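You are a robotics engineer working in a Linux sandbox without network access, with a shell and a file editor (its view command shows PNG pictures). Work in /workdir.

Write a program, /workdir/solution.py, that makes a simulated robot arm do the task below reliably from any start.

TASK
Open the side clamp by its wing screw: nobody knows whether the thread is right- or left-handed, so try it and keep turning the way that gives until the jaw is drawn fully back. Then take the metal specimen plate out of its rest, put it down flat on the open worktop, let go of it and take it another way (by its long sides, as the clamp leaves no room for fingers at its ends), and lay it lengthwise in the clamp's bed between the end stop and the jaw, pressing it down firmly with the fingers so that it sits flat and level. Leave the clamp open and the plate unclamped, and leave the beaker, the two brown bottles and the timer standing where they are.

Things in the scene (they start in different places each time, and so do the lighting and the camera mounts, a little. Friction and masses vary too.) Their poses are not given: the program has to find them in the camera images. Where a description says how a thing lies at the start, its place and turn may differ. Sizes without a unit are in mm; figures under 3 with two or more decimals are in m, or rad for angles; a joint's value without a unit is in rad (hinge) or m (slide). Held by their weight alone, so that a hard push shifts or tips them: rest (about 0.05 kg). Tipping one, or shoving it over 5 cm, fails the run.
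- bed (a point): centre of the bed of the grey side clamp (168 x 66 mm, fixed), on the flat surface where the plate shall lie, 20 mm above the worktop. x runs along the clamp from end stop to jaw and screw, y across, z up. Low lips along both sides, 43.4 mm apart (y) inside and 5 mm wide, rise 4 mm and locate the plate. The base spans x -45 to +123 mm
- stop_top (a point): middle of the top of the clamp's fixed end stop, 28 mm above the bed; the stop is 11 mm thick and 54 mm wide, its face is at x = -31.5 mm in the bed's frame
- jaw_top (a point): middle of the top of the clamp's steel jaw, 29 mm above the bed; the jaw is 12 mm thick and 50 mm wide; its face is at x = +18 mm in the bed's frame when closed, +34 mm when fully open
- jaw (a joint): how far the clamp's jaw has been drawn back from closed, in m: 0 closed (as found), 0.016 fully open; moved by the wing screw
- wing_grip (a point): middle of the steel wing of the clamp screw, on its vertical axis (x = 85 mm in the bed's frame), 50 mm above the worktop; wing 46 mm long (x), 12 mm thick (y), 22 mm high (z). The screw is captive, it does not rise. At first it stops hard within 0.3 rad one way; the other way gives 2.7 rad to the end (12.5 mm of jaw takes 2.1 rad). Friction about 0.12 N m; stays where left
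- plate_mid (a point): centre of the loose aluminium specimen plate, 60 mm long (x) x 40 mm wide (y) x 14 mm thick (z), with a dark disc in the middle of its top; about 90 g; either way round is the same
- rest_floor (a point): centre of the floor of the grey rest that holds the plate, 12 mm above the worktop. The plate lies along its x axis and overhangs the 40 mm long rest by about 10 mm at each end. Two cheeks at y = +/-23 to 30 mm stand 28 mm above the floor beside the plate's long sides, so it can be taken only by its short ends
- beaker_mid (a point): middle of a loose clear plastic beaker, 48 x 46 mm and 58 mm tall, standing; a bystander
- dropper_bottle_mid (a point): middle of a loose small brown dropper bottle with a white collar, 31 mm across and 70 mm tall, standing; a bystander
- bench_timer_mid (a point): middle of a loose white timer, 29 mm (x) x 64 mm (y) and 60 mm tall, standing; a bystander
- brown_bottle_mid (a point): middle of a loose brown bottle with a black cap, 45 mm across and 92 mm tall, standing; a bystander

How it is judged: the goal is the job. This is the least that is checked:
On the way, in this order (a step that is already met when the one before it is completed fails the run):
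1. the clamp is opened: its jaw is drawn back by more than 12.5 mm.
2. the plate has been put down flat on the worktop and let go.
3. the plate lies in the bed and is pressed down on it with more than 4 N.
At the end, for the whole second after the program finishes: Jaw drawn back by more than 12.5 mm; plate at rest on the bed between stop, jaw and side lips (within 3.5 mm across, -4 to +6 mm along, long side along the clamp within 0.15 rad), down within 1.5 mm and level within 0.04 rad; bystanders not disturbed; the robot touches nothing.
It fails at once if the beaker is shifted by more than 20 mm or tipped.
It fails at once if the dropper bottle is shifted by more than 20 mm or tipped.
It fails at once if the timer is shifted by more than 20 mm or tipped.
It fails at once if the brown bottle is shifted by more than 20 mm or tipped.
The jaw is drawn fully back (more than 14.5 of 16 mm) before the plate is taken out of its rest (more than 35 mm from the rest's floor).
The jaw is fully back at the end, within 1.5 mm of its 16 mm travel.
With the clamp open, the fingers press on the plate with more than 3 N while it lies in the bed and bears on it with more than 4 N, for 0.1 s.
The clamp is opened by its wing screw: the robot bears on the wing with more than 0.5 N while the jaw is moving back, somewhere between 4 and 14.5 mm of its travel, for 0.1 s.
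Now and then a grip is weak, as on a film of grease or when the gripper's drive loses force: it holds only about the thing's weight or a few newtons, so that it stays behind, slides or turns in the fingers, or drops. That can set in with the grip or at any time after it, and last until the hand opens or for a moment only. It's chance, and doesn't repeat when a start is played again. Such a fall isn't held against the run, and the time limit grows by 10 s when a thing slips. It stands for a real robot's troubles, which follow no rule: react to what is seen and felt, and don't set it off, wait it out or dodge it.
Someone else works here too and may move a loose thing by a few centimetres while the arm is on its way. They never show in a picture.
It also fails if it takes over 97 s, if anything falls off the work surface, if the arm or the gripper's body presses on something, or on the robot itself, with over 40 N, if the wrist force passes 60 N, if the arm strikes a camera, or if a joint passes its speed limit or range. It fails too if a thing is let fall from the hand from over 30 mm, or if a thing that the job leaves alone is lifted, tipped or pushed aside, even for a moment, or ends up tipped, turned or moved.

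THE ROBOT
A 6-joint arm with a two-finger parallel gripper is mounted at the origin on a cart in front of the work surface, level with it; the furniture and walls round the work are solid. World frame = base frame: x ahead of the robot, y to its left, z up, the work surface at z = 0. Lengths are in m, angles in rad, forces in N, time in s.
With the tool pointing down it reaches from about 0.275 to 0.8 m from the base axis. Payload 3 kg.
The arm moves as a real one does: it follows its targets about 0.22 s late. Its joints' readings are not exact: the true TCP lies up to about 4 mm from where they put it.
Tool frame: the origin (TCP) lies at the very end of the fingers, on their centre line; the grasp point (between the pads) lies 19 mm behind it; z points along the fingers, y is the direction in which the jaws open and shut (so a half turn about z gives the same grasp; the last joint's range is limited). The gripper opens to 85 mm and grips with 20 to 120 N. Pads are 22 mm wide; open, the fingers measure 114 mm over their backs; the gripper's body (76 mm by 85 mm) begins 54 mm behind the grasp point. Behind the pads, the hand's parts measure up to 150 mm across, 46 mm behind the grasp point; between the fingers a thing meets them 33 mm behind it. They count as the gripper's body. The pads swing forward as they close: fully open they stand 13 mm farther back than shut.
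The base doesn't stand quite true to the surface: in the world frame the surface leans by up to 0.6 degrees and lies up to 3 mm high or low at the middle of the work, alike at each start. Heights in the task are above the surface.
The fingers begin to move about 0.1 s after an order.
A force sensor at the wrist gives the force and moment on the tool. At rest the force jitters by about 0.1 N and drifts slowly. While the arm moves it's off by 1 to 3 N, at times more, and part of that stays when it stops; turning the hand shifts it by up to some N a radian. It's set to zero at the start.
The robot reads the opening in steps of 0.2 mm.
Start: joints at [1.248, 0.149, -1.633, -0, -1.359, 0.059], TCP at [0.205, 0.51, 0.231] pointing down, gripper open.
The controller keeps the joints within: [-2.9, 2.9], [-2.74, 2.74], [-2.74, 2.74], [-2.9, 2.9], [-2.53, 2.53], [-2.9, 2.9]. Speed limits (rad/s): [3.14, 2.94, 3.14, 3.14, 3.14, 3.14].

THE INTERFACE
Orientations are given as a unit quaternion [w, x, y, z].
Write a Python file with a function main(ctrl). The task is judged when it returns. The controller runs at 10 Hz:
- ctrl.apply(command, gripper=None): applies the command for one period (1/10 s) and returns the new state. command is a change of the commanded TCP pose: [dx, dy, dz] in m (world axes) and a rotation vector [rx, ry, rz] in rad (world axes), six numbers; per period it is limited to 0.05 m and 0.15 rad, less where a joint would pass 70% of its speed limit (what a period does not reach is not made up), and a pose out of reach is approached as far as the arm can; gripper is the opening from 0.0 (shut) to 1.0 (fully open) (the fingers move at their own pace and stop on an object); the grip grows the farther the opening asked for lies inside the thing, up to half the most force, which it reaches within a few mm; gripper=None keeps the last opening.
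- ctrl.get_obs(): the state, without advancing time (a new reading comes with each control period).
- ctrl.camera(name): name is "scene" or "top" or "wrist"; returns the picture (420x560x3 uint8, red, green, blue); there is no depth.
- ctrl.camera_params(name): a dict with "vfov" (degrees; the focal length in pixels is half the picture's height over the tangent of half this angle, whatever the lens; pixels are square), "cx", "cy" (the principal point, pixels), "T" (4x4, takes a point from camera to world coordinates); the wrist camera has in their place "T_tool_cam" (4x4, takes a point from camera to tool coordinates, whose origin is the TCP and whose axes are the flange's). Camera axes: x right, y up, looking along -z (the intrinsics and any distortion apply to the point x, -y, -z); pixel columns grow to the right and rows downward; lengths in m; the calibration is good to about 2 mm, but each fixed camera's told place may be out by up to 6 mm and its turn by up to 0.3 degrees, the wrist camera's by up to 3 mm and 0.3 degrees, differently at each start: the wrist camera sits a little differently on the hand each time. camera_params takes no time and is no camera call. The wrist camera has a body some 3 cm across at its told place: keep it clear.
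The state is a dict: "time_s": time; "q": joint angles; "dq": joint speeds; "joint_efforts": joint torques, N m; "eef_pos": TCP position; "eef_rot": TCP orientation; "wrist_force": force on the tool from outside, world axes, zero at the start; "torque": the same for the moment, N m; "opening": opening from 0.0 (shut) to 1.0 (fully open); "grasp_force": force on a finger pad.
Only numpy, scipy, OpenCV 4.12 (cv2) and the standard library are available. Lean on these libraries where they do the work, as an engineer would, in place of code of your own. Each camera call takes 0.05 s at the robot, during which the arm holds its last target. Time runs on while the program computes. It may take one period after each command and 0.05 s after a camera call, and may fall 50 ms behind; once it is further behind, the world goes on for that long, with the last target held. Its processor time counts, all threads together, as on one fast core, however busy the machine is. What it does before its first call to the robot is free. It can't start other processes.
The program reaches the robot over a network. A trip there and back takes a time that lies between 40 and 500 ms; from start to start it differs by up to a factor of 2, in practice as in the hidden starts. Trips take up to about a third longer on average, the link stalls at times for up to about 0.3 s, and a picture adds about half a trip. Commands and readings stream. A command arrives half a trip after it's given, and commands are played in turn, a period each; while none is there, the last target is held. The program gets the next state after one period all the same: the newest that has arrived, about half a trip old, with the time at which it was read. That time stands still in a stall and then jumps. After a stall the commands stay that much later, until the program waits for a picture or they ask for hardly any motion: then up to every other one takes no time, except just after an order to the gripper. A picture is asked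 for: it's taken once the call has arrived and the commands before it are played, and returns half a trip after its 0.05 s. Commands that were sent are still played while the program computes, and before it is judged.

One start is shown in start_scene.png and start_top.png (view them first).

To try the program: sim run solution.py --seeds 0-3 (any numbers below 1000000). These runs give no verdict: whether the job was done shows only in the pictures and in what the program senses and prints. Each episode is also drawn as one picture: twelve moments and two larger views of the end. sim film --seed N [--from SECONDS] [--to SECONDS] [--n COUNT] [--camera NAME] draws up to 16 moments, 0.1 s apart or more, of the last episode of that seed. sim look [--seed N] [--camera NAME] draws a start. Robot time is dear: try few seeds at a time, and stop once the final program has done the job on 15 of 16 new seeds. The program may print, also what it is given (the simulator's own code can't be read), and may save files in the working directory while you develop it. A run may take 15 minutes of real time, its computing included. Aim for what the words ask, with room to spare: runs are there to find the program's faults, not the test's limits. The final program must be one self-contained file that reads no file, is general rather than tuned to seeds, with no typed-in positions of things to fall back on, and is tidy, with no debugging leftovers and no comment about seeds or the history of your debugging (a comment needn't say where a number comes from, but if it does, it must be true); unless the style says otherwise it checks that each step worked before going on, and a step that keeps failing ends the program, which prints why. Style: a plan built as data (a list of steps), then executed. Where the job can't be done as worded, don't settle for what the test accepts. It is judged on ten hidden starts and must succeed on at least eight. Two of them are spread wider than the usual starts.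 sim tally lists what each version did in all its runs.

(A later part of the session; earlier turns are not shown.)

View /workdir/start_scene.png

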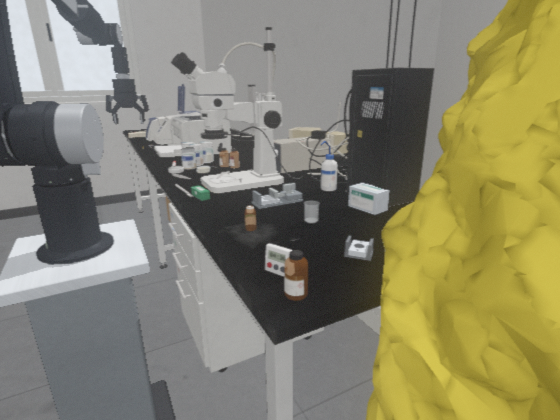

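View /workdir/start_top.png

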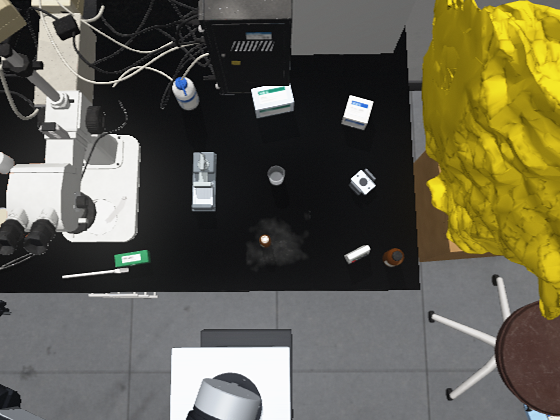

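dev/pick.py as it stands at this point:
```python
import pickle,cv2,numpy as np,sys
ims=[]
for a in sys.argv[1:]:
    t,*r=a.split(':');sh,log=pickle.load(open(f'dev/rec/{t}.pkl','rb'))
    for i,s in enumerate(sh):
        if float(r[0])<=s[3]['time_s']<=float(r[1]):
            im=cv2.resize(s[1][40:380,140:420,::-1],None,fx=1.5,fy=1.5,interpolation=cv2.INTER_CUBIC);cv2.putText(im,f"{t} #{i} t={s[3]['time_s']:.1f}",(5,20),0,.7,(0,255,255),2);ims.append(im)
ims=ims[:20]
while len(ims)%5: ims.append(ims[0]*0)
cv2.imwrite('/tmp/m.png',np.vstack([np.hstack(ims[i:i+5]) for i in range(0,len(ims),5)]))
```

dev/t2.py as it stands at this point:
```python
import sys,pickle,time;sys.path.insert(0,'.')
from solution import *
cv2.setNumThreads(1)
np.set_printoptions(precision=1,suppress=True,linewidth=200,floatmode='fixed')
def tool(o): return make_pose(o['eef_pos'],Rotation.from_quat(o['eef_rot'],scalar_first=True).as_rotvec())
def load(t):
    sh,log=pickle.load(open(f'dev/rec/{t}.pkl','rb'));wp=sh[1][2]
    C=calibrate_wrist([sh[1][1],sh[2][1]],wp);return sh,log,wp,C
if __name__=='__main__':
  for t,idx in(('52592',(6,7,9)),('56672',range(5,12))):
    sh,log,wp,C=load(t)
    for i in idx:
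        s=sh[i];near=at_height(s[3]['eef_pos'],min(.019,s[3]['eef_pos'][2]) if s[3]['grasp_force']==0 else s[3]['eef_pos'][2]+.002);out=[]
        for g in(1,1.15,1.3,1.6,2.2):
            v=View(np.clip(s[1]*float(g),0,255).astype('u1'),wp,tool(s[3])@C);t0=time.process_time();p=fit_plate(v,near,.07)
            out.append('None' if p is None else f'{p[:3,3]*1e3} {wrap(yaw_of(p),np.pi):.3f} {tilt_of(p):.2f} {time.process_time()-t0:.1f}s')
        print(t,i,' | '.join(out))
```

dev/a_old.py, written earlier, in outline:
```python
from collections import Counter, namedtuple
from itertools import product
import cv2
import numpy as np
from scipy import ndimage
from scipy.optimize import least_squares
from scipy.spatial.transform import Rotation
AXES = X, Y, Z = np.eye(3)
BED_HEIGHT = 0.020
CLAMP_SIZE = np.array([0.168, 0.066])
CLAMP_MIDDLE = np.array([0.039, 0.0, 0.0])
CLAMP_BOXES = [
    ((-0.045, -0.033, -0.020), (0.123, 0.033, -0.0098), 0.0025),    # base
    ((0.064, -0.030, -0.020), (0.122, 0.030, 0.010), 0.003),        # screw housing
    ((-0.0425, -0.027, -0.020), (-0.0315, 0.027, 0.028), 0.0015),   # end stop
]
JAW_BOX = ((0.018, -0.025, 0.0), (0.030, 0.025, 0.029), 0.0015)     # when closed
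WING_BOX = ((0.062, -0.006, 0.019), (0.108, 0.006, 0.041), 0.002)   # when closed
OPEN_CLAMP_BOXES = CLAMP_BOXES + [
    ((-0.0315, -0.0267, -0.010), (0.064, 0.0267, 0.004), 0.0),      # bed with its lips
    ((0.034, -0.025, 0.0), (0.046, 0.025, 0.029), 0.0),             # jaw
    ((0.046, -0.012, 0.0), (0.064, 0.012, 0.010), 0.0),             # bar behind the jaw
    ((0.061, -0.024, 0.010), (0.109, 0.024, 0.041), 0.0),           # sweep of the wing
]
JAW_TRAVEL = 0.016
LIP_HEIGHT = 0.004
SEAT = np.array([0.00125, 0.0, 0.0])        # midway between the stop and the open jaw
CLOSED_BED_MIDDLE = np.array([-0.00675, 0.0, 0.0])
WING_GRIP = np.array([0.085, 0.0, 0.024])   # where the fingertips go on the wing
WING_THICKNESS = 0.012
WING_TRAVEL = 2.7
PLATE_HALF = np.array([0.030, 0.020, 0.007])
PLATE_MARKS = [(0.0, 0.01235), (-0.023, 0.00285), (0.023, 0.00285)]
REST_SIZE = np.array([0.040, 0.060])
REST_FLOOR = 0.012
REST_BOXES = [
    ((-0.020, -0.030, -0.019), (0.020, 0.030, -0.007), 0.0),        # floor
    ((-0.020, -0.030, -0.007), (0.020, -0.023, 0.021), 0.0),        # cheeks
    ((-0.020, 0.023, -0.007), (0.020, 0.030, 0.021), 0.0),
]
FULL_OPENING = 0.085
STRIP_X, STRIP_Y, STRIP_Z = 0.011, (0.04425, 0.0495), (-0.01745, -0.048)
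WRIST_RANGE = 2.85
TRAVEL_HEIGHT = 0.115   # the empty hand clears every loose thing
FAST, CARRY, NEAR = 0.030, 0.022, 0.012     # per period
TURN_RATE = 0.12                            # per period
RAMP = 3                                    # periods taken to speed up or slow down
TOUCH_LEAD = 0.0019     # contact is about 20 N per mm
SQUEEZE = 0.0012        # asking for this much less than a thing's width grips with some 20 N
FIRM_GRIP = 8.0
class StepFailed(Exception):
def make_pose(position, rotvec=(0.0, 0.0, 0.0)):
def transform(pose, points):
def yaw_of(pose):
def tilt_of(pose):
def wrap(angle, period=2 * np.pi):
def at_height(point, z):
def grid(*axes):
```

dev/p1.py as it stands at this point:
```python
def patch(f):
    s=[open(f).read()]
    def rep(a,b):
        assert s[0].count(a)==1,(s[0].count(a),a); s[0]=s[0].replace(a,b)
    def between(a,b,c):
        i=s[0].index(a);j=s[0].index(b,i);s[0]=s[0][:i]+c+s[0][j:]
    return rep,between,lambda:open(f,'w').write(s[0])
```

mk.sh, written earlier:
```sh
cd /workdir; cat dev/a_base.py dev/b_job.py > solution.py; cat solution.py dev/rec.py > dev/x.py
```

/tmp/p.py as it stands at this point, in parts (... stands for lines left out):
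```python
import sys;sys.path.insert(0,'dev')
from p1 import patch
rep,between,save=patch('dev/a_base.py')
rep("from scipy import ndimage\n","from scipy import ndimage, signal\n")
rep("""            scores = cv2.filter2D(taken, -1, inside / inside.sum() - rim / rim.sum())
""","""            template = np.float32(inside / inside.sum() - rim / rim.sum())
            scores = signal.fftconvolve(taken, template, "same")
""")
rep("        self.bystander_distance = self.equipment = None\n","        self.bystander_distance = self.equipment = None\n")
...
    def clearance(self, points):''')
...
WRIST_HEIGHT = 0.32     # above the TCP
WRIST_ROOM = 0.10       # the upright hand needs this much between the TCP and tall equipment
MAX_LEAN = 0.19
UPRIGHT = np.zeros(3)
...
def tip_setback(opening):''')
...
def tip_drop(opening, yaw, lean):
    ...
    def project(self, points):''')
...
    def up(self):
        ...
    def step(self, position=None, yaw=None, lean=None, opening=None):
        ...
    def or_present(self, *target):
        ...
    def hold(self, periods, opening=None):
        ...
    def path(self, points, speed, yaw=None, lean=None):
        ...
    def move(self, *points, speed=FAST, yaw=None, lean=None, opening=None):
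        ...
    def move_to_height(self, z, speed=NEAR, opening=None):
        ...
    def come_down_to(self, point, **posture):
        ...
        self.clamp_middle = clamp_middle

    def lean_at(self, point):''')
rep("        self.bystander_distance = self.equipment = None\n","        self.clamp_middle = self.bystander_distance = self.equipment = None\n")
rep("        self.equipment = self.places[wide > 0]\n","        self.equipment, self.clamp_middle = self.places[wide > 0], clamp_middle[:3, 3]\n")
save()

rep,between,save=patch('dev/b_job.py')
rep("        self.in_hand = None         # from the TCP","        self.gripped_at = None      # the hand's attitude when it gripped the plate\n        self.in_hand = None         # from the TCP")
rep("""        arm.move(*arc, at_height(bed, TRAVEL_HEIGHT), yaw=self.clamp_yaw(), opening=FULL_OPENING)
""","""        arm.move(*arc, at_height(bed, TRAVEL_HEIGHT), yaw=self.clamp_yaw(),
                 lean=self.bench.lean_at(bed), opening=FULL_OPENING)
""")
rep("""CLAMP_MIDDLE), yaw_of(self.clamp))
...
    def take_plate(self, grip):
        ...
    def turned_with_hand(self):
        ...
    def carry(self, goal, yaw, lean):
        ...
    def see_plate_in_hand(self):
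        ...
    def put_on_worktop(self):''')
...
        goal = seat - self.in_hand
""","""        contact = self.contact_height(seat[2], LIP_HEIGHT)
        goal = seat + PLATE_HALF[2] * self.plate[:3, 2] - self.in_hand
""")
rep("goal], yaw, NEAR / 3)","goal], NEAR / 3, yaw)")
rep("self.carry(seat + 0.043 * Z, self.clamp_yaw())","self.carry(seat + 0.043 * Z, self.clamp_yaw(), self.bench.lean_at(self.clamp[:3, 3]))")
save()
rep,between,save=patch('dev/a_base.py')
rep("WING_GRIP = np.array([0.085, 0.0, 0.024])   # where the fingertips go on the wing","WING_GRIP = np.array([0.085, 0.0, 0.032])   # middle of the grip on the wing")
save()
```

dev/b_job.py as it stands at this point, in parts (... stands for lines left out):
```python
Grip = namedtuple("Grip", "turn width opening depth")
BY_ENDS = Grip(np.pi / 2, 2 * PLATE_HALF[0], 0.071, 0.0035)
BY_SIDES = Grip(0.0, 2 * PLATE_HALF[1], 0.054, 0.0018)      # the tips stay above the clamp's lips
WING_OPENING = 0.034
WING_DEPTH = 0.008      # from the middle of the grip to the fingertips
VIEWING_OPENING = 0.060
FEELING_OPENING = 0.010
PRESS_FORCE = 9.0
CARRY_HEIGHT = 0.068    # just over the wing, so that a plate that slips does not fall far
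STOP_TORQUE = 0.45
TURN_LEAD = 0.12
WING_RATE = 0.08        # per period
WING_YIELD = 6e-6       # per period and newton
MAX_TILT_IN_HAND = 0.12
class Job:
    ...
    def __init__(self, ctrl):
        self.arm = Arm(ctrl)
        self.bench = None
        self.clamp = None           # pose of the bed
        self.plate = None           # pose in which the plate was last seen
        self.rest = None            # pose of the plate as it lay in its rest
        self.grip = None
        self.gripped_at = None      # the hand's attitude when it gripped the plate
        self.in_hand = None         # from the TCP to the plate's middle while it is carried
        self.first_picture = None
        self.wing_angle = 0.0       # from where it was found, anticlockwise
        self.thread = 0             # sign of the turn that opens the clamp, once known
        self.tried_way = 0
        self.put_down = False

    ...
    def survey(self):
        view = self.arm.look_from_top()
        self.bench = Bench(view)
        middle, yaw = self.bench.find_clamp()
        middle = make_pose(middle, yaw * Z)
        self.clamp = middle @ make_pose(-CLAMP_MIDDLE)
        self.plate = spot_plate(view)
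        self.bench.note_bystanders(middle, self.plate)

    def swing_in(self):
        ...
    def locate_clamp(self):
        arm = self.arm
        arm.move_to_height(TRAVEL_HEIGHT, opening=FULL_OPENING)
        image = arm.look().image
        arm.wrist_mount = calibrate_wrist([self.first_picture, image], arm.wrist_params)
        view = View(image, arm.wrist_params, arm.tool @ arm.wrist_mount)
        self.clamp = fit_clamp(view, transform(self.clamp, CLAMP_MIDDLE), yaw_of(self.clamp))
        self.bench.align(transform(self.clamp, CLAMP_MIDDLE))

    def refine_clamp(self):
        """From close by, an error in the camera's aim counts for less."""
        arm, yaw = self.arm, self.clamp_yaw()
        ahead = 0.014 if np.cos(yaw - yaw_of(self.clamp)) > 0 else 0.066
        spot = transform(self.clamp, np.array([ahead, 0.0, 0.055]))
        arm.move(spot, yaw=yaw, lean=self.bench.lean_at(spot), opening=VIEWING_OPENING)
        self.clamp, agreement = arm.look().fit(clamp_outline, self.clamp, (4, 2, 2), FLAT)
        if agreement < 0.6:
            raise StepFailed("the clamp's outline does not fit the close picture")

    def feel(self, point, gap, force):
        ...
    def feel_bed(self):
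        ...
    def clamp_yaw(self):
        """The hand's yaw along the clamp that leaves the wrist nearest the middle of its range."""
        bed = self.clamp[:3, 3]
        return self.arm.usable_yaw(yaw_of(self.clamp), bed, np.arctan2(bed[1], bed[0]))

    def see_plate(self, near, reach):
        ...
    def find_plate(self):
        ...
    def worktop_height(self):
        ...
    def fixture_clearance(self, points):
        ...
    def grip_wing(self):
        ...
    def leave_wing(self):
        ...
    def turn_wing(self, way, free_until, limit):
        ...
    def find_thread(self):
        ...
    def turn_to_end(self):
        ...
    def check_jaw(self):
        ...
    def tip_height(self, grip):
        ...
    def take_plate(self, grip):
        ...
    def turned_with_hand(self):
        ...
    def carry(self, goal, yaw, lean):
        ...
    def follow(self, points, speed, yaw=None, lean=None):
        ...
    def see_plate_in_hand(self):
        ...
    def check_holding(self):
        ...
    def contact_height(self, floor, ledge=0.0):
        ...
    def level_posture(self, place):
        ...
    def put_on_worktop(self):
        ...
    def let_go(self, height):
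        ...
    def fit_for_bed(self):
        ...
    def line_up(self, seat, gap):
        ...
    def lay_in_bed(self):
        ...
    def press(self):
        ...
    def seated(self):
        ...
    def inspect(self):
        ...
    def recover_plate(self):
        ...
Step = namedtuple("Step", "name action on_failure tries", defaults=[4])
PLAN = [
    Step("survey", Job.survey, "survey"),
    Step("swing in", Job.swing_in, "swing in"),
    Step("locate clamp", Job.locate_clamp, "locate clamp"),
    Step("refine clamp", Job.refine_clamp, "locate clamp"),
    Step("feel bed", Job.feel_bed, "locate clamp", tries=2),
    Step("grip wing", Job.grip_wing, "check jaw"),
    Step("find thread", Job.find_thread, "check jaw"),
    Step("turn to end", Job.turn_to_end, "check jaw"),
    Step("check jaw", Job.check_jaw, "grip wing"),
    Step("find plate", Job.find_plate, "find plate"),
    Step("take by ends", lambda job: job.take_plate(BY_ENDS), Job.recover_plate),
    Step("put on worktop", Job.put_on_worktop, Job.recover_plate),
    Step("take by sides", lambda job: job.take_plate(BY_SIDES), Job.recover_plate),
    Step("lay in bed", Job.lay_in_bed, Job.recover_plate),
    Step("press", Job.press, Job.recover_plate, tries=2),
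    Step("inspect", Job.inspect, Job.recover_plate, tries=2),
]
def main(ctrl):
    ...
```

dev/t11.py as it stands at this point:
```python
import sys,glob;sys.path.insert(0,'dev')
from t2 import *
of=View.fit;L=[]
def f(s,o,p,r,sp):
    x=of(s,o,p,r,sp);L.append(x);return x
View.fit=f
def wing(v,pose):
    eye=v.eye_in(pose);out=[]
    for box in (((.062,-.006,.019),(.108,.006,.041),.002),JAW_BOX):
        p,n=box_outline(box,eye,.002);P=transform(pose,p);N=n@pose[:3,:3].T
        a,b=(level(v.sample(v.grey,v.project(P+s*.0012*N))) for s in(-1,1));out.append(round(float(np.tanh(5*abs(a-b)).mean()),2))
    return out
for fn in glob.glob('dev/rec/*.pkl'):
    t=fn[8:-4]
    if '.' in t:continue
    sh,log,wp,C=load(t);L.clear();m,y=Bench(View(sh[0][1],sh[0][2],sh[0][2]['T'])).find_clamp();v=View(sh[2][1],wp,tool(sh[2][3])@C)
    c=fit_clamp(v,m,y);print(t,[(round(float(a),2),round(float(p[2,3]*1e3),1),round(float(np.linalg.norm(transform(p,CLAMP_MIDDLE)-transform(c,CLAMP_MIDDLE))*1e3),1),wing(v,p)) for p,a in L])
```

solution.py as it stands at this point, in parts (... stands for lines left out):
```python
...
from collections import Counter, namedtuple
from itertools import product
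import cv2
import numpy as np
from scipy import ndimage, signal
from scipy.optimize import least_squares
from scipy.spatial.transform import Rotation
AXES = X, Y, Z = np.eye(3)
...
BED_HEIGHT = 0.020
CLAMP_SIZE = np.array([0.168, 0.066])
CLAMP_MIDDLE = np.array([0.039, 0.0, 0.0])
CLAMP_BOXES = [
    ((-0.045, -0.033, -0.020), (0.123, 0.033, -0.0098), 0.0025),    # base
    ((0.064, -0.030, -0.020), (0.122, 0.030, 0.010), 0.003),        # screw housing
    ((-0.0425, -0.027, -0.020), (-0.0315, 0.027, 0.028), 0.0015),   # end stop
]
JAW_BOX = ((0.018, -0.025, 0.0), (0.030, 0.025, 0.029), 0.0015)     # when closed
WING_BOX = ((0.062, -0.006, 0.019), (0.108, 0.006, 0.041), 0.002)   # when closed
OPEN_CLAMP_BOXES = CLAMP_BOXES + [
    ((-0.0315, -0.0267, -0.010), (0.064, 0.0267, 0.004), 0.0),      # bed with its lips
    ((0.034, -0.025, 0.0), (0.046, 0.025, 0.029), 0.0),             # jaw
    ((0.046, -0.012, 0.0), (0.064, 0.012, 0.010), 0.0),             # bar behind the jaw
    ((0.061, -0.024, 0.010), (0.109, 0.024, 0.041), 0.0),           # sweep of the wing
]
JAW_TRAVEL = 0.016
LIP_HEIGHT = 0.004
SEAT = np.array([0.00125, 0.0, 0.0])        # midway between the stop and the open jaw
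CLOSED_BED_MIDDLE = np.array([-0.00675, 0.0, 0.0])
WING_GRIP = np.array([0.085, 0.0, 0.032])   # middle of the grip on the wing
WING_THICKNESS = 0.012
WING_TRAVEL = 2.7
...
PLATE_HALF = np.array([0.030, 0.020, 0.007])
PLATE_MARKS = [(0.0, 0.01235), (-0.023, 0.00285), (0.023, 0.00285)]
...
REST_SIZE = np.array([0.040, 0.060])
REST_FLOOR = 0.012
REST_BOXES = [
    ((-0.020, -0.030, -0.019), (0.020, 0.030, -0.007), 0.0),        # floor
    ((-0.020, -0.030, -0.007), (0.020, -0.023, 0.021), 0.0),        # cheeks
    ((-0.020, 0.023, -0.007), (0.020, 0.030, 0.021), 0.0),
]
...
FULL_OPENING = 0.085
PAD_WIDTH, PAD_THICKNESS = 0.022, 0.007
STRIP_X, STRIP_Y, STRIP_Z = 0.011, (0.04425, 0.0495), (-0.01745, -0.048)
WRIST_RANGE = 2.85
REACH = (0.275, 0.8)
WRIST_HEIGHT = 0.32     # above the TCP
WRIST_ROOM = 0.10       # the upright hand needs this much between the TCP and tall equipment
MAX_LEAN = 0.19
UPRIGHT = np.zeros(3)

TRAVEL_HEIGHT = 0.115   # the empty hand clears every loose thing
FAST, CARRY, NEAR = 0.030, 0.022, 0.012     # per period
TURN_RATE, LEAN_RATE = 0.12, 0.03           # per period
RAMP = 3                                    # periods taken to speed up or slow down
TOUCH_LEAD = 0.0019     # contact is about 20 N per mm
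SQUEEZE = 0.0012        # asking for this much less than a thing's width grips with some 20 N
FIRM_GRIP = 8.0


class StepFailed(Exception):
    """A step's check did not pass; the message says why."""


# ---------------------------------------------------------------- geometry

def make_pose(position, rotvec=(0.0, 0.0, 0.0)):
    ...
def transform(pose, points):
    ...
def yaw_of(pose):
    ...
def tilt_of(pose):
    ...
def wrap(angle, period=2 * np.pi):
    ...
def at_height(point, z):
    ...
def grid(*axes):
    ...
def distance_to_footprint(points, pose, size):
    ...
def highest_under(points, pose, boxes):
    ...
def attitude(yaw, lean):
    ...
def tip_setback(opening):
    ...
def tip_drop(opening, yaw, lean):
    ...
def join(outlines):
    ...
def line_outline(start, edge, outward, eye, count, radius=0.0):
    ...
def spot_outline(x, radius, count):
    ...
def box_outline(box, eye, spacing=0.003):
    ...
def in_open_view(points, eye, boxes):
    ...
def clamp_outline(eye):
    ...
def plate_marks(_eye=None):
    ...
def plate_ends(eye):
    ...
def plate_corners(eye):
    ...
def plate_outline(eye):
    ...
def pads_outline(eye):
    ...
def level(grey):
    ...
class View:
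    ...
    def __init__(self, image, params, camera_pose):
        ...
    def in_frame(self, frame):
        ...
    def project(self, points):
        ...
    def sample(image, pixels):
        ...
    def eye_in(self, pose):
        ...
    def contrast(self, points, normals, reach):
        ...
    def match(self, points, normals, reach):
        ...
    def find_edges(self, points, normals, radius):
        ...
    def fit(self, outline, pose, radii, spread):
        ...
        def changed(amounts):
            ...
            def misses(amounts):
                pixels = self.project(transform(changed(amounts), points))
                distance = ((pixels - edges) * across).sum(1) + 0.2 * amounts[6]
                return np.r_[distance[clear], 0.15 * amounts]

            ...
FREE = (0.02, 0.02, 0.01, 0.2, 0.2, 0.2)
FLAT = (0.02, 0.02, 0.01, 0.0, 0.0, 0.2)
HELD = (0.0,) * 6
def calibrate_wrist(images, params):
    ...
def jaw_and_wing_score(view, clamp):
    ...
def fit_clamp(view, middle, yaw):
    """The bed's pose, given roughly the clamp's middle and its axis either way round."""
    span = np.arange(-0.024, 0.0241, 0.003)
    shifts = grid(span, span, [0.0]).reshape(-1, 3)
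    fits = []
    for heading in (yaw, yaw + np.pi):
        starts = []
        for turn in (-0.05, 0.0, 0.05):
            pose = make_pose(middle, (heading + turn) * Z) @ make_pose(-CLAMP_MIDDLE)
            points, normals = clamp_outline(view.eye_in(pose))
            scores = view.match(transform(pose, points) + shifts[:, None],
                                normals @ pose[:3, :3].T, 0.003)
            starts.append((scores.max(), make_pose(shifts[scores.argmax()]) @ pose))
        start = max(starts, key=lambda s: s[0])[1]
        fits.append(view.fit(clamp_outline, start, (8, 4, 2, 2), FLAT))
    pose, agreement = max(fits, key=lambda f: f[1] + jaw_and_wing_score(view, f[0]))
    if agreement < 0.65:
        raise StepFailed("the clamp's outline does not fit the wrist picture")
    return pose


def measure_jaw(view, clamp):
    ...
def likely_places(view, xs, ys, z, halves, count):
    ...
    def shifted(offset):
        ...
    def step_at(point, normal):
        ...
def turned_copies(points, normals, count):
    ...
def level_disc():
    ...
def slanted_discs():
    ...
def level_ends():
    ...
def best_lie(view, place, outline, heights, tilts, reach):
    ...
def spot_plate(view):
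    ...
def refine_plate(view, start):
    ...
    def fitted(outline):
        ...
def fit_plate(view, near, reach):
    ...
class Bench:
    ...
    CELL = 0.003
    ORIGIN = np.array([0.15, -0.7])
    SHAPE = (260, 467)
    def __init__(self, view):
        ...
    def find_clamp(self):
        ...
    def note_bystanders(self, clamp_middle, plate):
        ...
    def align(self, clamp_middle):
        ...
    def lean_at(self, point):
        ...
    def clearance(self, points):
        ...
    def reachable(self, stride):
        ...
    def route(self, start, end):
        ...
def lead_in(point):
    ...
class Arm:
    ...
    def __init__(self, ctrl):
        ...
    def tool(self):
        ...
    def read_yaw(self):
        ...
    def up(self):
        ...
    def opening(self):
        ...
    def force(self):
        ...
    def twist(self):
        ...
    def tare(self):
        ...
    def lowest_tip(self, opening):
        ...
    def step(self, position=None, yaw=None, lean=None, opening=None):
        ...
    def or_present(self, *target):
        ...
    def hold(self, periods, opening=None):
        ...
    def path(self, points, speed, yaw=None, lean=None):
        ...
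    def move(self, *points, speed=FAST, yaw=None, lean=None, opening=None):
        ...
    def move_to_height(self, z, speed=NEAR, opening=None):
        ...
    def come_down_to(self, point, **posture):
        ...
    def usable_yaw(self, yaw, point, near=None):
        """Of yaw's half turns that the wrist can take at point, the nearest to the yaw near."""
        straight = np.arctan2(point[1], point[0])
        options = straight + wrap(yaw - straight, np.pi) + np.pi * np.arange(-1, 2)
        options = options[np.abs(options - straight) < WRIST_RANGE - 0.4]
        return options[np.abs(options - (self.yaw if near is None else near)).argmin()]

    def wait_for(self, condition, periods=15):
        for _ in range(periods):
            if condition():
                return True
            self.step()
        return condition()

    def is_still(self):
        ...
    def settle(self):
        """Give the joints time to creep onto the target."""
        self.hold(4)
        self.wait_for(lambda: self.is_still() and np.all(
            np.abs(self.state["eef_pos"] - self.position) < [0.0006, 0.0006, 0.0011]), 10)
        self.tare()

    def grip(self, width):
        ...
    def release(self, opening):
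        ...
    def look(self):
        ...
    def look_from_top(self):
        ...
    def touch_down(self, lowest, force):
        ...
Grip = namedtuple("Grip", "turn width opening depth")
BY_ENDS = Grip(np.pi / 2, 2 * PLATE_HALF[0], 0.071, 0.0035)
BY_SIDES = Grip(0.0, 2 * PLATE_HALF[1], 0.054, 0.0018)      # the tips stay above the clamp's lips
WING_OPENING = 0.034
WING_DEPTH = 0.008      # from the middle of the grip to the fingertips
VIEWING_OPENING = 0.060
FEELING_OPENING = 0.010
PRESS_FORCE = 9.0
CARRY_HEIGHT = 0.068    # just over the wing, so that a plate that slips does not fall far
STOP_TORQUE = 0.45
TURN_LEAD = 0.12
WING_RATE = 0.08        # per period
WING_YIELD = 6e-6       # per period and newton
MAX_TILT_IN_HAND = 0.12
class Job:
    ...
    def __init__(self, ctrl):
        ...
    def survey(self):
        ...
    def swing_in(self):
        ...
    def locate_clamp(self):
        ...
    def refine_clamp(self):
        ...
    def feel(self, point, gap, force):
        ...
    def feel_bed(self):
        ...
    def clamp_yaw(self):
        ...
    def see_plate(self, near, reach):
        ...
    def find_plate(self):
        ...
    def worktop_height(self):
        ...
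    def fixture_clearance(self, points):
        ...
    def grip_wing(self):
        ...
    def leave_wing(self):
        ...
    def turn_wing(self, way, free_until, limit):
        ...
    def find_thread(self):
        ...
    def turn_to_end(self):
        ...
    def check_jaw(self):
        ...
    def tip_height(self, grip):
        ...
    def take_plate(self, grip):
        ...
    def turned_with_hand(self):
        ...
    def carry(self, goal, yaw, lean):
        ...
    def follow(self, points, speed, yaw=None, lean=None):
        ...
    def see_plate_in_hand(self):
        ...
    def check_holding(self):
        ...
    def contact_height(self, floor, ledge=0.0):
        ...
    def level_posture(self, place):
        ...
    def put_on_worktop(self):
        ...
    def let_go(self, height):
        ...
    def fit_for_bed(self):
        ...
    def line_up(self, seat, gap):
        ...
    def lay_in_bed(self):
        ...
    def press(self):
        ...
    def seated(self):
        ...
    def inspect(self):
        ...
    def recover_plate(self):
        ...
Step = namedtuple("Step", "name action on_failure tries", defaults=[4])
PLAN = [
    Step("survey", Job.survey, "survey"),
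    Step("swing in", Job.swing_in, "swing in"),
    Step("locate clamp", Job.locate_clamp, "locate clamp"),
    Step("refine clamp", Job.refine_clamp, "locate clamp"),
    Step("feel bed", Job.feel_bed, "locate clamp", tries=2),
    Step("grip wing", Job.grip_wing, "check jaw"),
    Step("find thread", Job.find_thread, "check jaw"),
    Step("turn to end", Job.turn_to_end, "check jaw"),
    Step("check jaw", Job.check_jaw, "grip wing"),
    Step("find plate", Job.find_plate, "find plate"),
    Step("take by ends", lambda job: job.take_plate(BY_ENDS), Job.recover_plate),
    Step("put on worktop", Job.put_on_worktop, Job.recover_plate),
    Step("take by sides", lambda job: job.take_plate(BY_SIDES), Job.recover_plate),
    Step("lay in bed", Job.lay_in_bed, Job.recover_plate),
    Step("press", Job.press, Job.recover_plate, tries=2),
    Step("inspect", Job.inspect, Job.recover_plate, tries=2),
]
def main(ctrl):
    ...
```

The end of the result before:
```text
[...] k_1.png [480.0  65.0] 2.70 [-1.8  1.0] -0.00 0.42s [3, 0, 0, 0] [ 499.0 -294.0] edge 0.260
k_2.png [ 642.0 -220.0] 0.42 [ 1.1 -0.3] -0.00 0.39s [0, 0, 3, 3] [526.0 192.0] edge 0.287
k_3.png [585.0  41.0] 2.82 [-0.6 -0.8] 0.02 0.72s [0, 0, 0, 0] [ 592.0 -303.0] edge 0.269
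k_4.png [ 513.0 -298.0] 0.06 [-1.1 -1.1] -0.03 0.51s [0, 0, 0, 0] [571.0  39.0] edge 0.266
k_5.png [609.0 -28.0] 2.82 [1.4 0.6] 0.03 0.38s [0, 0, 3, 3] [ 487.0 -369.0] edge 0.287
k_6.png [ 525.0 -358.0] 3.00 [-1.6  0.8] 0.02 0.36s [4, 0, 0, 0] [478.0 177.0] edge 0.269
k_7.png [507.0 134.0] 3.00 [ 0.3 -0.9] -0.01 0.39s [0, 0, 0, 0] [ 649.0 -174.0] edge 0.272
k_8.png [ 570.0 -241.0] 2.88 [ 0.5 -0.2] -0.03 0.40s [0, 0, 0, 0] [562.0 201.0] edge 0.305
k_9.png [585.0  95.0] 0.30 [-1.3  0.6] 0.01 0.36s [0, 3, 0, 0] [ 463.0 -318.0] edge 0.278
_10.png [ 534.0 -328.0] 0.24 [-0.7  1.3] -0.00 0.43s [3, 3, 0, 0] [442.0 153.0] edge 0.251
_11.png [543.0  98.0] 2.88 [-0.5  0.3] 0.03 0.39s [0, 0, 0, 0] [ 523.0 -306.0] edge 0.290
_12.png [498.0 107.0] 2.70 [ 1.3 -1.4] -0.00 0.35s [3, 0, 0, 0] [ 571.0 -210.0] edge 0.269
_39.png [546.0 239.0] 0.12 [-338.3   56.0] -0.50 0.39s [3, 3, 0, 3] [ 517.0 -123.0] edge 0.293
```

```bash
cd /workdir && sim run dev/x.py --seeds 300 2>&1 | tail -32; sim run dev/x.py --seeds 304 2>&1 | tail -40
```

```text
seed 300: stopped at 10.75 s: the force at the wrist passed 60 N (10.75 s, 0.38 s of it while the program computed)
  peaks (forces smoothed over 0.04 s; joint_speed as a share of its limit): {'wrist_N': 60.2, 'joint_speed': 0.28}
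  printed:
      0.0 s  survey: done
      3.7 s  swing in: done
      4.8 s  locate clamp: done
      6.3 s  refine clamp: done
    tag 02887
seed 300 drawn, picture: /workdir/pics/film_45_300.png
1 run
seed 304: ran (56.98 s, 0.36 s of it while the program computed)
  peaks (forces smoothed over 0.04 s; joint_speed as a share of its limit): {'wrist_N': 29.43, 'joint_speed': 0.35}
  printed:
      0.0 s  survey: done
      2.8 s  swing in: done
      3.9 s  locate clamp: done
      5.2 s  refine clamp: done
      9.7 s  feel bed: done
     12.1 s  grip wing: done
     14.0 s  find thread: done
     17.9 s  turn to end: done
    jaw drawn back 16.4 mm
     20.4 s  check jaw: done
     23.2 s  find plate: done
     27.2 s  take by ends: done
     35.7 s  put on worktop: done
     40.6 s  take by sides: done
     49.8 s  lay in bed: done
    pressed with 15 N, top -0.2 mm from its seated height
     54.6 s  press: done
    plate in the bed's frame (mm): [ 1.  -1.1  0.9]
     55.6 s  inspect: done
    job done
    tag 60624
seed 304 drawn, picture: /workdir/pics/film_46_304.png
1 run
```

```bash
cd /workdir && cat dev/lg.py; python3 dev/lg.py 02887 6 11; python3 dev/pick.py 02887:0:11
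```

View /tmp/m.png

```text
import pickle,numpy as np,sys
np.set_printoptions(precision=1,suppress=True,linewidth=200,floatmode='fixed')
sh,log=pickle.load(open(f'dev/rec/{sys.argv[1]}.pkl','rb'))
from scipy.spatial.transform import Rotation as R
a=list(map(float,sys.argv[2:]))
for c,g,o in log:
    if any(a[i]<=o['time_s']<=a[i+1] for i in range(0,len(a),2)):
        m=R.from_quat(o['eef_rot'],scalar_first=True).as_matrix()
        print('%.2f'%o['time_s'],c[:3]*1e3,'%.3f'%c[5],o['eef_pos']*1e3,'yaw %.3f q6 %.2f op %.1f gf %.1f'%(np.arctan2(m[1,0],m[0,0]),o['q'][5],o['opening']*85,o['grasp_force']),o['wrist_force'],'tz %.2f'%o['torque'][2])
6.10 [0.0 0.0 0.0] 0.000 [ 425.9 -260.1   61.3] yaw -0.218 q6 -0.27 op 60.0 gf 0.0 [ 0.1 -0.1  0.1] tz -0.01
6.43 [-6.9  1.9  0.0] 0.000 [ 425.0 -259.7   60.9] yaw -0.218 q6 -0.27 op 60.0 gf 0.0 [-0.0 -0.2  0.0] tz 0.00
6.54 [-6.9  1.9  0.0] 0.000 [ 424.8 -259.7   60.9] yaw -0.218 q6 -0.27 op 60.0 gf 0.0 [ 0.2 -0.3  0.0] tz 0.00
6.63 [-6.9  1.9  0.0] 0.000 [ 422.8 -259.1   60.7] yaw -0.218 q6 -0.27 op 49.4 gf 0.0 [-0.5  0.1 -0.5] tz 0.00
6.73 [0.0 0.0 0.0] 0.000 [ 418.1 -257.8   60.6] yaw -0.217 q6 -0.27 op 34.4 gf 0.0 [-0.2 -0.5 -0.2] tz 0.01
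6.82 [0.0 0.0 0.0] 0.000 [ 413.2 -256.4   60.7] yaw -0.217 q6 -0.27 op 21.9 gf 0.0 [-0.3  0.2  0.5] tz 0.01
6.92 [0.0 0.0 0.0] 0.000 [ 408.1 -255.0   61.0] yaw -0.217 q6 -0.27 op 10.2 gf 0.0 [-0.1 -0.2  0.3] tz -0.01
7.04 [ 0.0  0.0 -8.4] 0.000 [ 405.5 -254.4   61.3] yaw -0.217 q6 -0.28 op 9.9 gf 0.0 [-0.0  0.0 -0.1] tz -0.01
7.13 [ 0.0  0.0 -8.4] 0.000 [ 404.9 -254.3   61.1] yaw -0.217 q6 -0.28 op 9.9 gf 0.0 [ 0.1 -0.0 -0.1] tz -0.00
7.24 [ 0.0  0.0 -8.4] 0.000 [ 405.3 -254.6   60.2] yaw -0.217 q6 -0.28 op 9.9 gf 0.0 [-0.4 -0.3 -0.2] tz -0.01
7.33 [-0.4  0.3 -3.0] 0.000 [ 406.2 -255.1   57.7] yaw -0.217 q6 -0.28 op 9.9 gf 0.0 [-0.3 -0.3  0.9] tz 0.01
7.41 [-0.8  0.5 -6.0] 0.000 [ 406.0 -254.9   51.4] yaw -0.217 q6 -0.28 op 9.9 gf 0.0 [0.6 0.1 0.4] tz 0.01
7.54 [-0.8  0.5 -6.0] 0.000 [ 404.4 -254.1   39.9] yaw -0.217 q6 -0.28 op 9.9 gf 0.0 [ 0.1 -0.1 -0.4] tz -0.00
7.62 [-0.4  0.3 -3.0] 0.000 [ 403.8 -253.8   35.2] yaw -0.217 q6 -0.28 op 9.9 gf 0.0 [ 0.1 -0.5  0.3] tz 0.01
7.74 [0.0 0.0 0.0] 0.000 [ 403.1 -253.4   28.0] yaw -0.217 q6 -0.28 op 9.9 gf 0.0 [ 0.5 -0.1  0.2] tz 0.01
7.83 [0.0 0.0 0.0] 0.000 [ 402.3 -252.9   23.3] yaw -0.217 q6 -0.28 op 9.9 gf 0.0 [-0.6 -0.4  0.5] tz -0.00
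7.94 [0.0 0.0 0.0] 0.000 [ 401.9 -252.8   20.9] yaw -0.217 q6 -0.28 op 9.9 gf 26.8 [-9.0  7.0 54.4] tz 0.00
8.03 [0.0 0.0 0.0] 0.000 [ 401.9 -252.8   20.9] yaw -0.217 q6 -0.28 op 9.9 gf 27.7 [-8.6  7.0 55.6] tz 0.01
8.14 [0.0 0.0 0.0] 0.000 [ 401.9 -252.8   20.9] yaw -0.217 q6 -0.28 op 9.9 gf 27.8 [-8.7  6.9 55.7] tz -0.00
8.24 [0.0 0.0 0.0] 0.000 [ 401.9 -252.8   20.9] yaw -0.217 q6 -0.28 op 9.9 gf 27.8 [-8.7  7.1 55.7] tz -0.01
8.34 [0.0 0.0 0.0] 0.000 [ 401.9 -252.8   20.9] yaw -0.217 q6 -0.28 op 9.9 gf 28.0 [-9.2  7.4 56.2] tz 0.00
8.44 [0.0 0.0 0.0] 0.000 [ 401.9 -252.8   20.9] yaw -0.217 q6 -0.28 op 9.9 gf 28.7 [-10.8   8.3  57.5] tz 0.01
8.54 [0.0 0.0 0.0] 0.000 [ 401.9 -252.8   20.9] yaw -0.217 q6 -0.28 op 9.9 gf 28.7 [-10.8   8.3  57.5] tz -0.00
8.64 [0.0 0.0 0.0] 0.000 [ 401.9 -252.8   20.9] yaw -0.217 q6 -0.28 op 9.9 gf 28.7 [-10.8   8.1  57.7] tz -0.00
8.73 [0.0 0.0 0.0] 0.000 [ 401.9 -252.8   20.9] yaw -0.217 q6 -0.28 op 9.9 gf 28.7 [-10.8   8.2  57.6] tz -0.00
8.83 [0.0 0.0 0.0] 0.000 [ 401.9 -252.8   20.9] yaw -0.217 q6 -0.28 op 9.9 gf 28.7 [-10.8   8.2  57.6] tz 0.01
8.93 [0.0 0.0 0.0] 0.000 [ 401.9 -252.8   20.9] yaw -0.217 q6 -0.28 op 9.9 gf 28.7 [-10.7   8.2  57.6] tz 0.00
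9.04 [0.0 0.0 0.0] 0.000 [ 401.9 -252.8   20.9] yaw -0.217 q6 -0.28 op 9.9 gf 28.7 [-10.8   8.2  57.6] tz 0.00
9.13 [ 0.0  0.0 -0.1] 0.000 [ 401.9 -252.8   20.9] yaw -0.217 q6 -0.28 op 9.9 gf 28.7 [-10.9   8.2  57.5] tz -0.01
9.24 [ 0.0  0.0 -0.1] 0.000 [ 401.9 -252.8   20.9] yaw -0.217 q6 -0.28 op 9.9 gf 28.7 [-10.8   8.1  57.5] tz 0.00
9.34 [ 0.0  0.0 -0.1] 0.000 [ 401.9 -252.8   20.9] yaw -0.217 q6 -0.28 op 9.9 gf 28.7 [-10.8   8.2  57.7] tz 0.00
9.43 [ 0.0  0.0 -0.1] 0.000 [ 401.9 -252.8   20.9] yaw -0.217 q6 -0.28 op 9.9 gf 28.7 [-10.8   8.0  57.8] tz 0.01
9.53 [ 0.0  0.0 -0.1] 0.000 [ 401.9 -252.8   20.9] yaw -0.217 q6 -0.28 op 9.9 gf 28.7 [-10.8   8.1  57.6] tz 0.00
9.64 [ 0.0  0.0 -0.1] 0.000 [ 401.9 -252.8   20.9] yaw -0.217 q6 -0.28 op 9.9 gf 28.7 [-10.8   8.2  57.7] tz 0.00
9.74 [ 0.0  0.0 -0.1] 0.000 [ 401.9 -252.8   20.9] yaw -0.217 q6 -0.28 op 9.9 gf 28.7 [-10.8   8.1  57.6] tz 0.01
9.84 [ 0.0  0.0 -0.1] 0.000 [ 401.9 -252.8   20.9] yaw -0.217 q6 -0.28 op 9.9 gf 28.7 [-10.9   8.2  57.7] tz -0.00
9.94 [ 0.0  0.0 -0.1] 0.000 [ 401.9 -252.8   20.9] yaw -0.217 q6 -0.28 op 9.9 gf 28.7 [-10.9   8.2  57.6] tz -0.00
10.04 [ 0.0  0.0 -0.1] 0.000 [ 401.9 -252.8   20.9] yaw -0.217 q6 -0.28 op 9.9 gf 28.7 [-10.8   8.2  57.8] tz 0.00
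10.14 [ 0.0  0.0 -0.1] 0.000 [ 401.9 -252.8   20.9] yaw -0.217 q6 -0.28 op 9.9 gf 28.7 [-10.7   8.1  57.8] tz -0.01
10.23 [ 0.0  0.0 -0.1] 0.000 [ 401.9 -252.8   20.9] yaw -0.217 q6 -0.28 op 9.9 gf 28.7 [-10.8   8.1  57.7] tz 0.01
10.34 [ 0.0  0.0 -0.1] 0.000 [ 401.9 -252.8   20.9] yaw -0.217 q6 -0.28 op 9.9 gf 28.7 [-10.8   8.2  57.6] tz 0.01
10.44 [ 0.0  0.0 -0.1] 0.000 [ 401.9 -252.8   20.9] yaw -0.217 q6 -0.28 op 9.9 gf 28.7 [-10.9   8.2  57.6] tz 0.01
10.53 [ 0.0  0.0 -0.1] 0.000 [ 401.9 -252.8   20.9] yaw -0.217 q6 -0.28 op 9.9 gf 28.7 [-10.8   8.3  57.7] tz 0.01
10.64 [ 0.0  0.0 -0.1] 0.000 [ 401.9 -252.8   20.9] yaw -0.217 q6 -0.28 op 9.9 gf 28.7 [-10.8   8.2  57.7] tz 0.01
```

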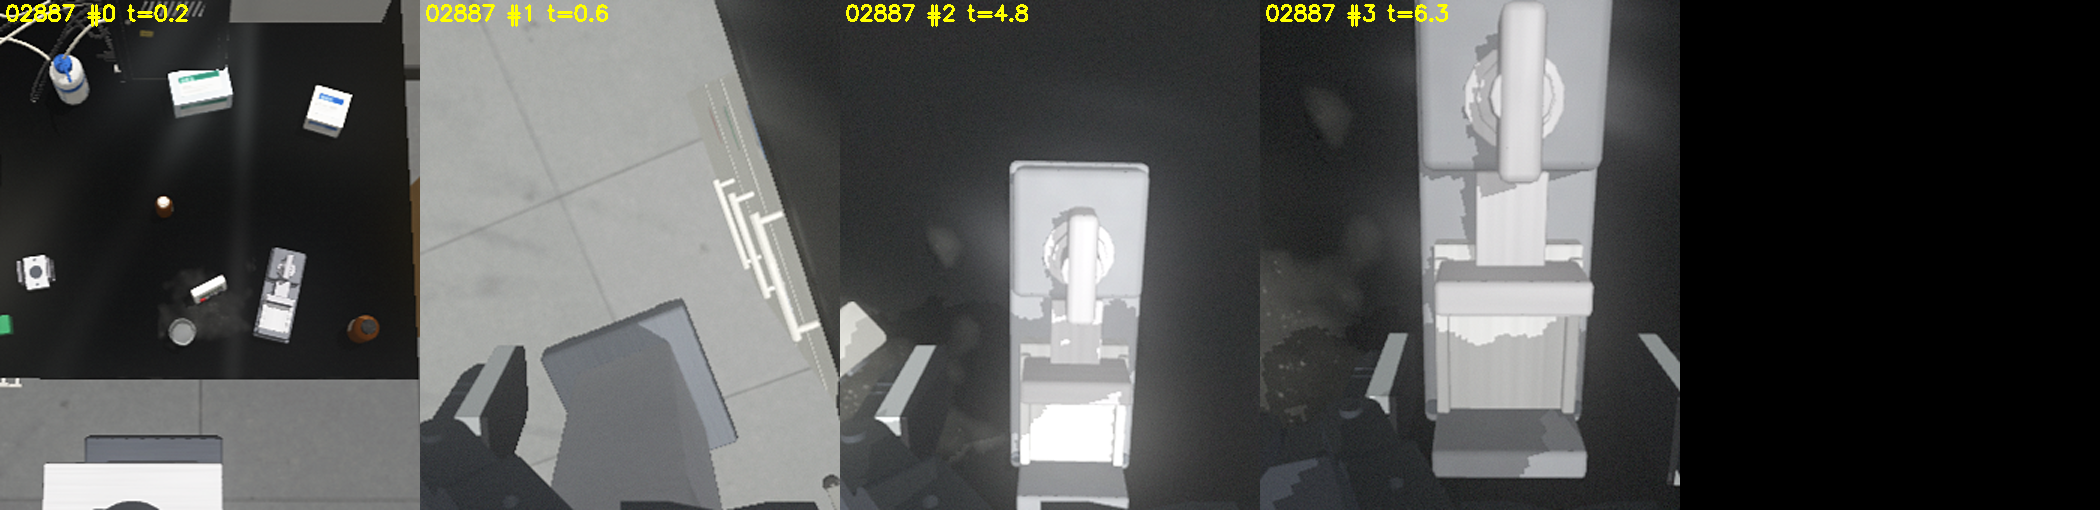

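```bash
cd /workdir && cat > dev/t23.py <<'E'
import sys,glob;sys.path.insert(0,'dev')
from t2 import *
import a_old
t=sys.argv[1]
sh,log,wp,C=load(t)
print('mount shift',(C-np.array(wp['T_tool_cam']))[:3,3]*1e3, C[:3,3]*1e3)
p=sh[0][2];v=View(sh[0][1],p,np.array(p['T']))
m,y=Bench(v).find_clamp();mo,yo=a_old.Bench(v).find_clamp();print(m*1e3,y,mo*1e3,yo)
v2=View(sh[2][1],wp,tool(sh[2][3])@C);v3=View(sh[3][1],wp,tool(sh[3][3])@C)
ims=[]
for mm,yy in((m,y),(mo,yo)):
    c=fit_clamp(v2,mm,yy);a=v2.fit(clamp_outline,c,(2,),HELD)[1];c2,a2=v3.fit(clamp_outline,c,(4,2,2),FLAT)
    print(c[:3,3]*1e3,yaw_of(c),a,c2[:3,3]*1e3,a2)
    for vv,cc in((v2,c),(v3,c2)):
        im=cv2.resize(vv.image[...,::-1],None,fx=2,fy=2)
        for q in vv.project(transform(cc,clamp_outline(vv.eye_in(cc))[0])):cv2.circle(im,(int(2*q[0]+.5),int(2*q[1]+.5)),2,(0,0,255),-1)
        ims.append(im[:,250:900])
cv2.imwrite('/tmp/m.png',np.hstack(ims[:3]))
E
python3 dev/t23.py 02887
```

View /tmp/m.png

```text
mount shift [ 0.4  0.6 -0.4] [  69.6  -13.7 -142.9]
[ 450.0 -268.0   20.0] 2.94 [ 450.9 -268.4   20.0] -0.22347689918707303
[ 411.0 -256.9    5.3] -0.21780812442964004 0.8648648648648649 [ 408.0 -254.1   12.8] 0.6530612244897959
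[ 414.4 -256.8   21.3] -0.21679532296100262 0.9027027027027027 [ 414.3 -256.3   21.2] 1.0
```

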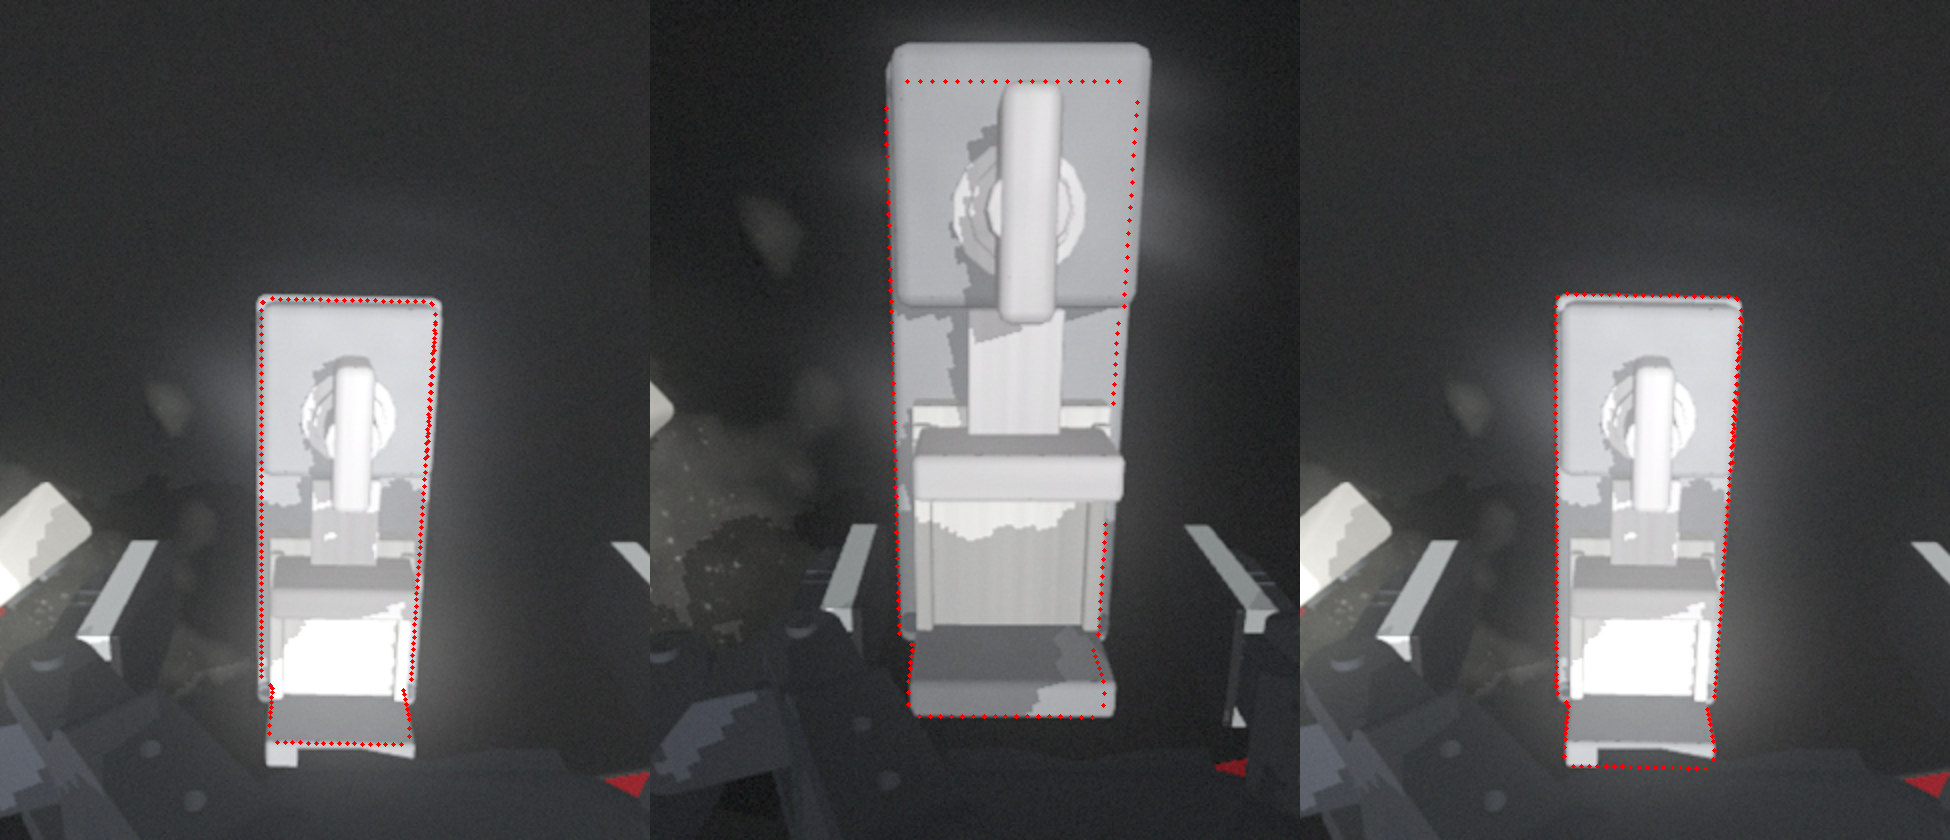

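```bash
cd /workdir && cat > /tmp/p.py <<'E'
import sys;sys.path.insert(0,'dev')
from p1 import patch
rep,between,save=patch('dev/a_base.py')
rep("""((pixels - edges) * across).sum(1) + 0.2 * amounts[6]""","""((pixels - edges) * across).sum(1) + 0.8 * np.tanh(amounts[6] / 4)""")
rep("""    if agreement < 0.65:
        raise StepFailed("the clamp's outline""","""    if agreement < 0.65 or abs(pose[2, 3] - BED_HEIGHT) > 0.012:
        raise StepFailed("the clamp's outline""")
rep("""< [0.0006, 0.0006, 0.0011]), 10)
""","""< [0.0006, 0.0006, 0.0011]), 10)
        if self.force[2] > BUMP_FORCE:
            raise StepFailed("the hand has come down on something")
""")
rep("""        self.wait_for(lambda: self.is_still() and np.all(
            np.abs(""","""        self.wait_for(lambda: self.force[2] > BUMP_FORCE or self.is_still() and np.all(
            np.abs(""")
rep("FIRM_GRIP = 8.0\n","FIRM_GRIP = 8.0\nBUMP_FORCE = 15.0\n")
save()
rep,between,save=patch('dev/b_job.py')
rep("""        middle = make_pose(middle, yaw * Z)
""","""        # Until the ends are told apart, take the bed to be at the end from which the wrist
        # camera sees the whole clamp.
        middle = make_pose(middle, self.arm.easiest_yaw(yaw, middle) * Z)
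""")
rep('''        """The hand's yaw along the clamp that leaves the wrist nearest the middle of its range."""
        bed = self.clamp[:3, 3]
        return self.arm.usable_yaw(yaw_of(self.clamp), bed, np.arctan2(bed[1], bed[0]))
''','''        return self.arm.easiest_yaw(yaw_of(self.clamp), transform(self.clamp, CLAMP_MIDDLE))
''')
rep("""        self.clamp, agreement = arm.look().fit(clamp_outline, self.clamp, (4, 2, 2), FLAT)
        if agreement < 0.6:
            raise StepFailed("the clamp's outline does not fit the close picture")
""","""        pose, agreement = arm.look().fit(clamp_outline, self.clamp, (4, 2, 2), FLAT)
        if agreement < 0.7 or np.linalg.norm((pose - self.clamp)[:3, 3]) > 0.005:
            raise StepFailed("the close picture does not bear out the clamp's pose")
        self.clamp = pose
""")
rep("""        arm.move_to_height(TRAVEL_HEIGHT, opening=FULL_OPENING)
        image = arm.look().image
""","""        arm.move_to_height(TRAVEL_HEIGHT, opening=FULL_OPENING)
        if self.looks_at_clamp:     # a second try gets a fresh point of view
            back = (0.035 + 0.012 * self.looks_at_clamp) * attitude(arm.yaw, UPRIGHT).apply(X)
            arm.move(at_height(transform(self.clamp, CLAMP_MIDDLE) - back, TRAVEL_HEIGHT))
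        self.looks_at_clamp += 1
        image = arm.look().image
""")
rep("        self.first_picture = None\n","        self.first_picture = None\n        self.looks_at_clamp = 0\n")
save()
rep,between,save=patch('dev/a_base.py')
rep("    def wait_for(self",'''    def easiest_yaw(self, yaw, point):
        """Of yaw's half turns, the one that leaves the wrist nearest the middle of its range."""
        return self.usable_yaw(yaw, point, np.arctan2(point[1], point[0]))

    def wait_for(self''')
save()
E
python3 /tmp/p.py; sh dev/mk.sh
cat > dev/t24.py <<'E'
import sys,glob;sys.path.insert(0,'dev')
from t2 import *
import a_old
for f in sorted(glob.glob('dev/rec/*.pkl')):
    t=f[8:13];sh,log,wp,C=load(t)
    p=sh[0][2];v=View(sh[0][1],p,np.array(p['T']));m,y=Bench(v).find_clamp()
    v2=View(sh[2][1],wp,tool(sh[2][3])@C);v3=View(sh[3][1],wp,tool(sh[3][3])@C)
    try:c=fit_clamp(v2,m,y)
    except StepFailed as e:print(t,e);continue
    a=v2.fit(clamp_outline,c,(2,),HELD)[1];c2,a2=v3.fit(clamp_outline,c,(4,2,2),FLAT)
    zs=[]
    rng=np.random.default_rng(0)
    for k in range(6):
        try:zs.append(np.linalg.norm((fit_clamp(v2,m+rng.uniform(-.008,.008,3)*[1,1,0],y+rng.uniform(-.04,.04))-c)[:3,3])*1e3)
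        except StepFailed:zs.append(-1)
    print(t,c[:3,3]*1e3,'%.2f'%a,(c2-c)[:3,3]*1e3,'%.2f'%a2,'map',(transform(c,CLAMP_MIDDLE)-m)[:2]*1e3,np.array(zs))
E
python3 dev/t24.py
```

```text
02887 [ 414.4 -256.8   21.3] 0.90 [-0.1  0.5 -0.1] 1.00 map [2.5 2.8] [0.0 0.0 0.0 0.0 0.0 0.0]
08100 [ 368.3 -385.0   20.2] 0.92 [ 0.1  0.1 -1.0] 0.90 map [-5.2 -4.7] [0.0 0.0 0.0 0.0 0.0 0.0]
09834 [547.3  65.5  21.7] 1.00 [-0.1  0.2  0.2] 1.00 map [-0.1  4.8] [0.0 0.0 0.0 0.0 0.0 0.0]
36272 [495.2  80.7  21.3] 1.00 [-0.0  0.1  0.4] 1.00 map [-1.6  0.8] [0.0 0.0 0.0 0.0 0.0 0.0]
46131 [ 484.9 -338.8   21.0] 0.89 [-0.1  0.3  0.3] 1.00 map [-5.3 -0.9] [0.0 0.0 0.0 0.0 0.0 0.0]
52592 [533.8  45.0  20.8] 0.99 [-1.3  0.4  0.7] 0.99 map [-5.8 -0.9] [0.0 0.0 0.0 0.0 0.0 0.0]
52881 [ 476.7 -370.3   20.8] 0.96 [-0.3  0.5  0.3] 1.00 map [2.0 1.4] [0.0 0.0 0.0 0.0 0.0 0.0]
56672 [ 452.4 -308.7   20.0] 0.99 [-0.4  0.9  0.6] 0.99 map [-0.7  4.4] [0.0 0.0 0.0 0.0 0.0 0.0]
60624 [512.7 204.6  21.1] 0.99 [-0.1  0.1  0.4] 1.00 map [-0.6 -2.9] [0.0 0.0 0.0 0.0 0.0 0.0]
61204 [466.3 117.7  20.9] 0.99 [0.0 0.1 0.4] 1.00 map [6.9 3.8] [0.0 0.0 0.0 0.0 0.0 0.0]
Traceback (most recent call last):
  File "/workdir/dev/t24.py", line 5, in <module>
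    t=f[8:13];sh,log,wp,C=load(t)
                          ~~~~^^^
  File "/workdir/dev/t2.py", line 7, in load
    sh,log=pickle.load(open(f'dev/rec/{t}.pkl','rb'));wp=sh[1][2]
                       ~~~~^^^^^^^^^^^^^^^^^^^^^^^^^
FileNotFoundError: [Errno 2] No such file or directory: 'dev/rec/62.25.pkl'
```

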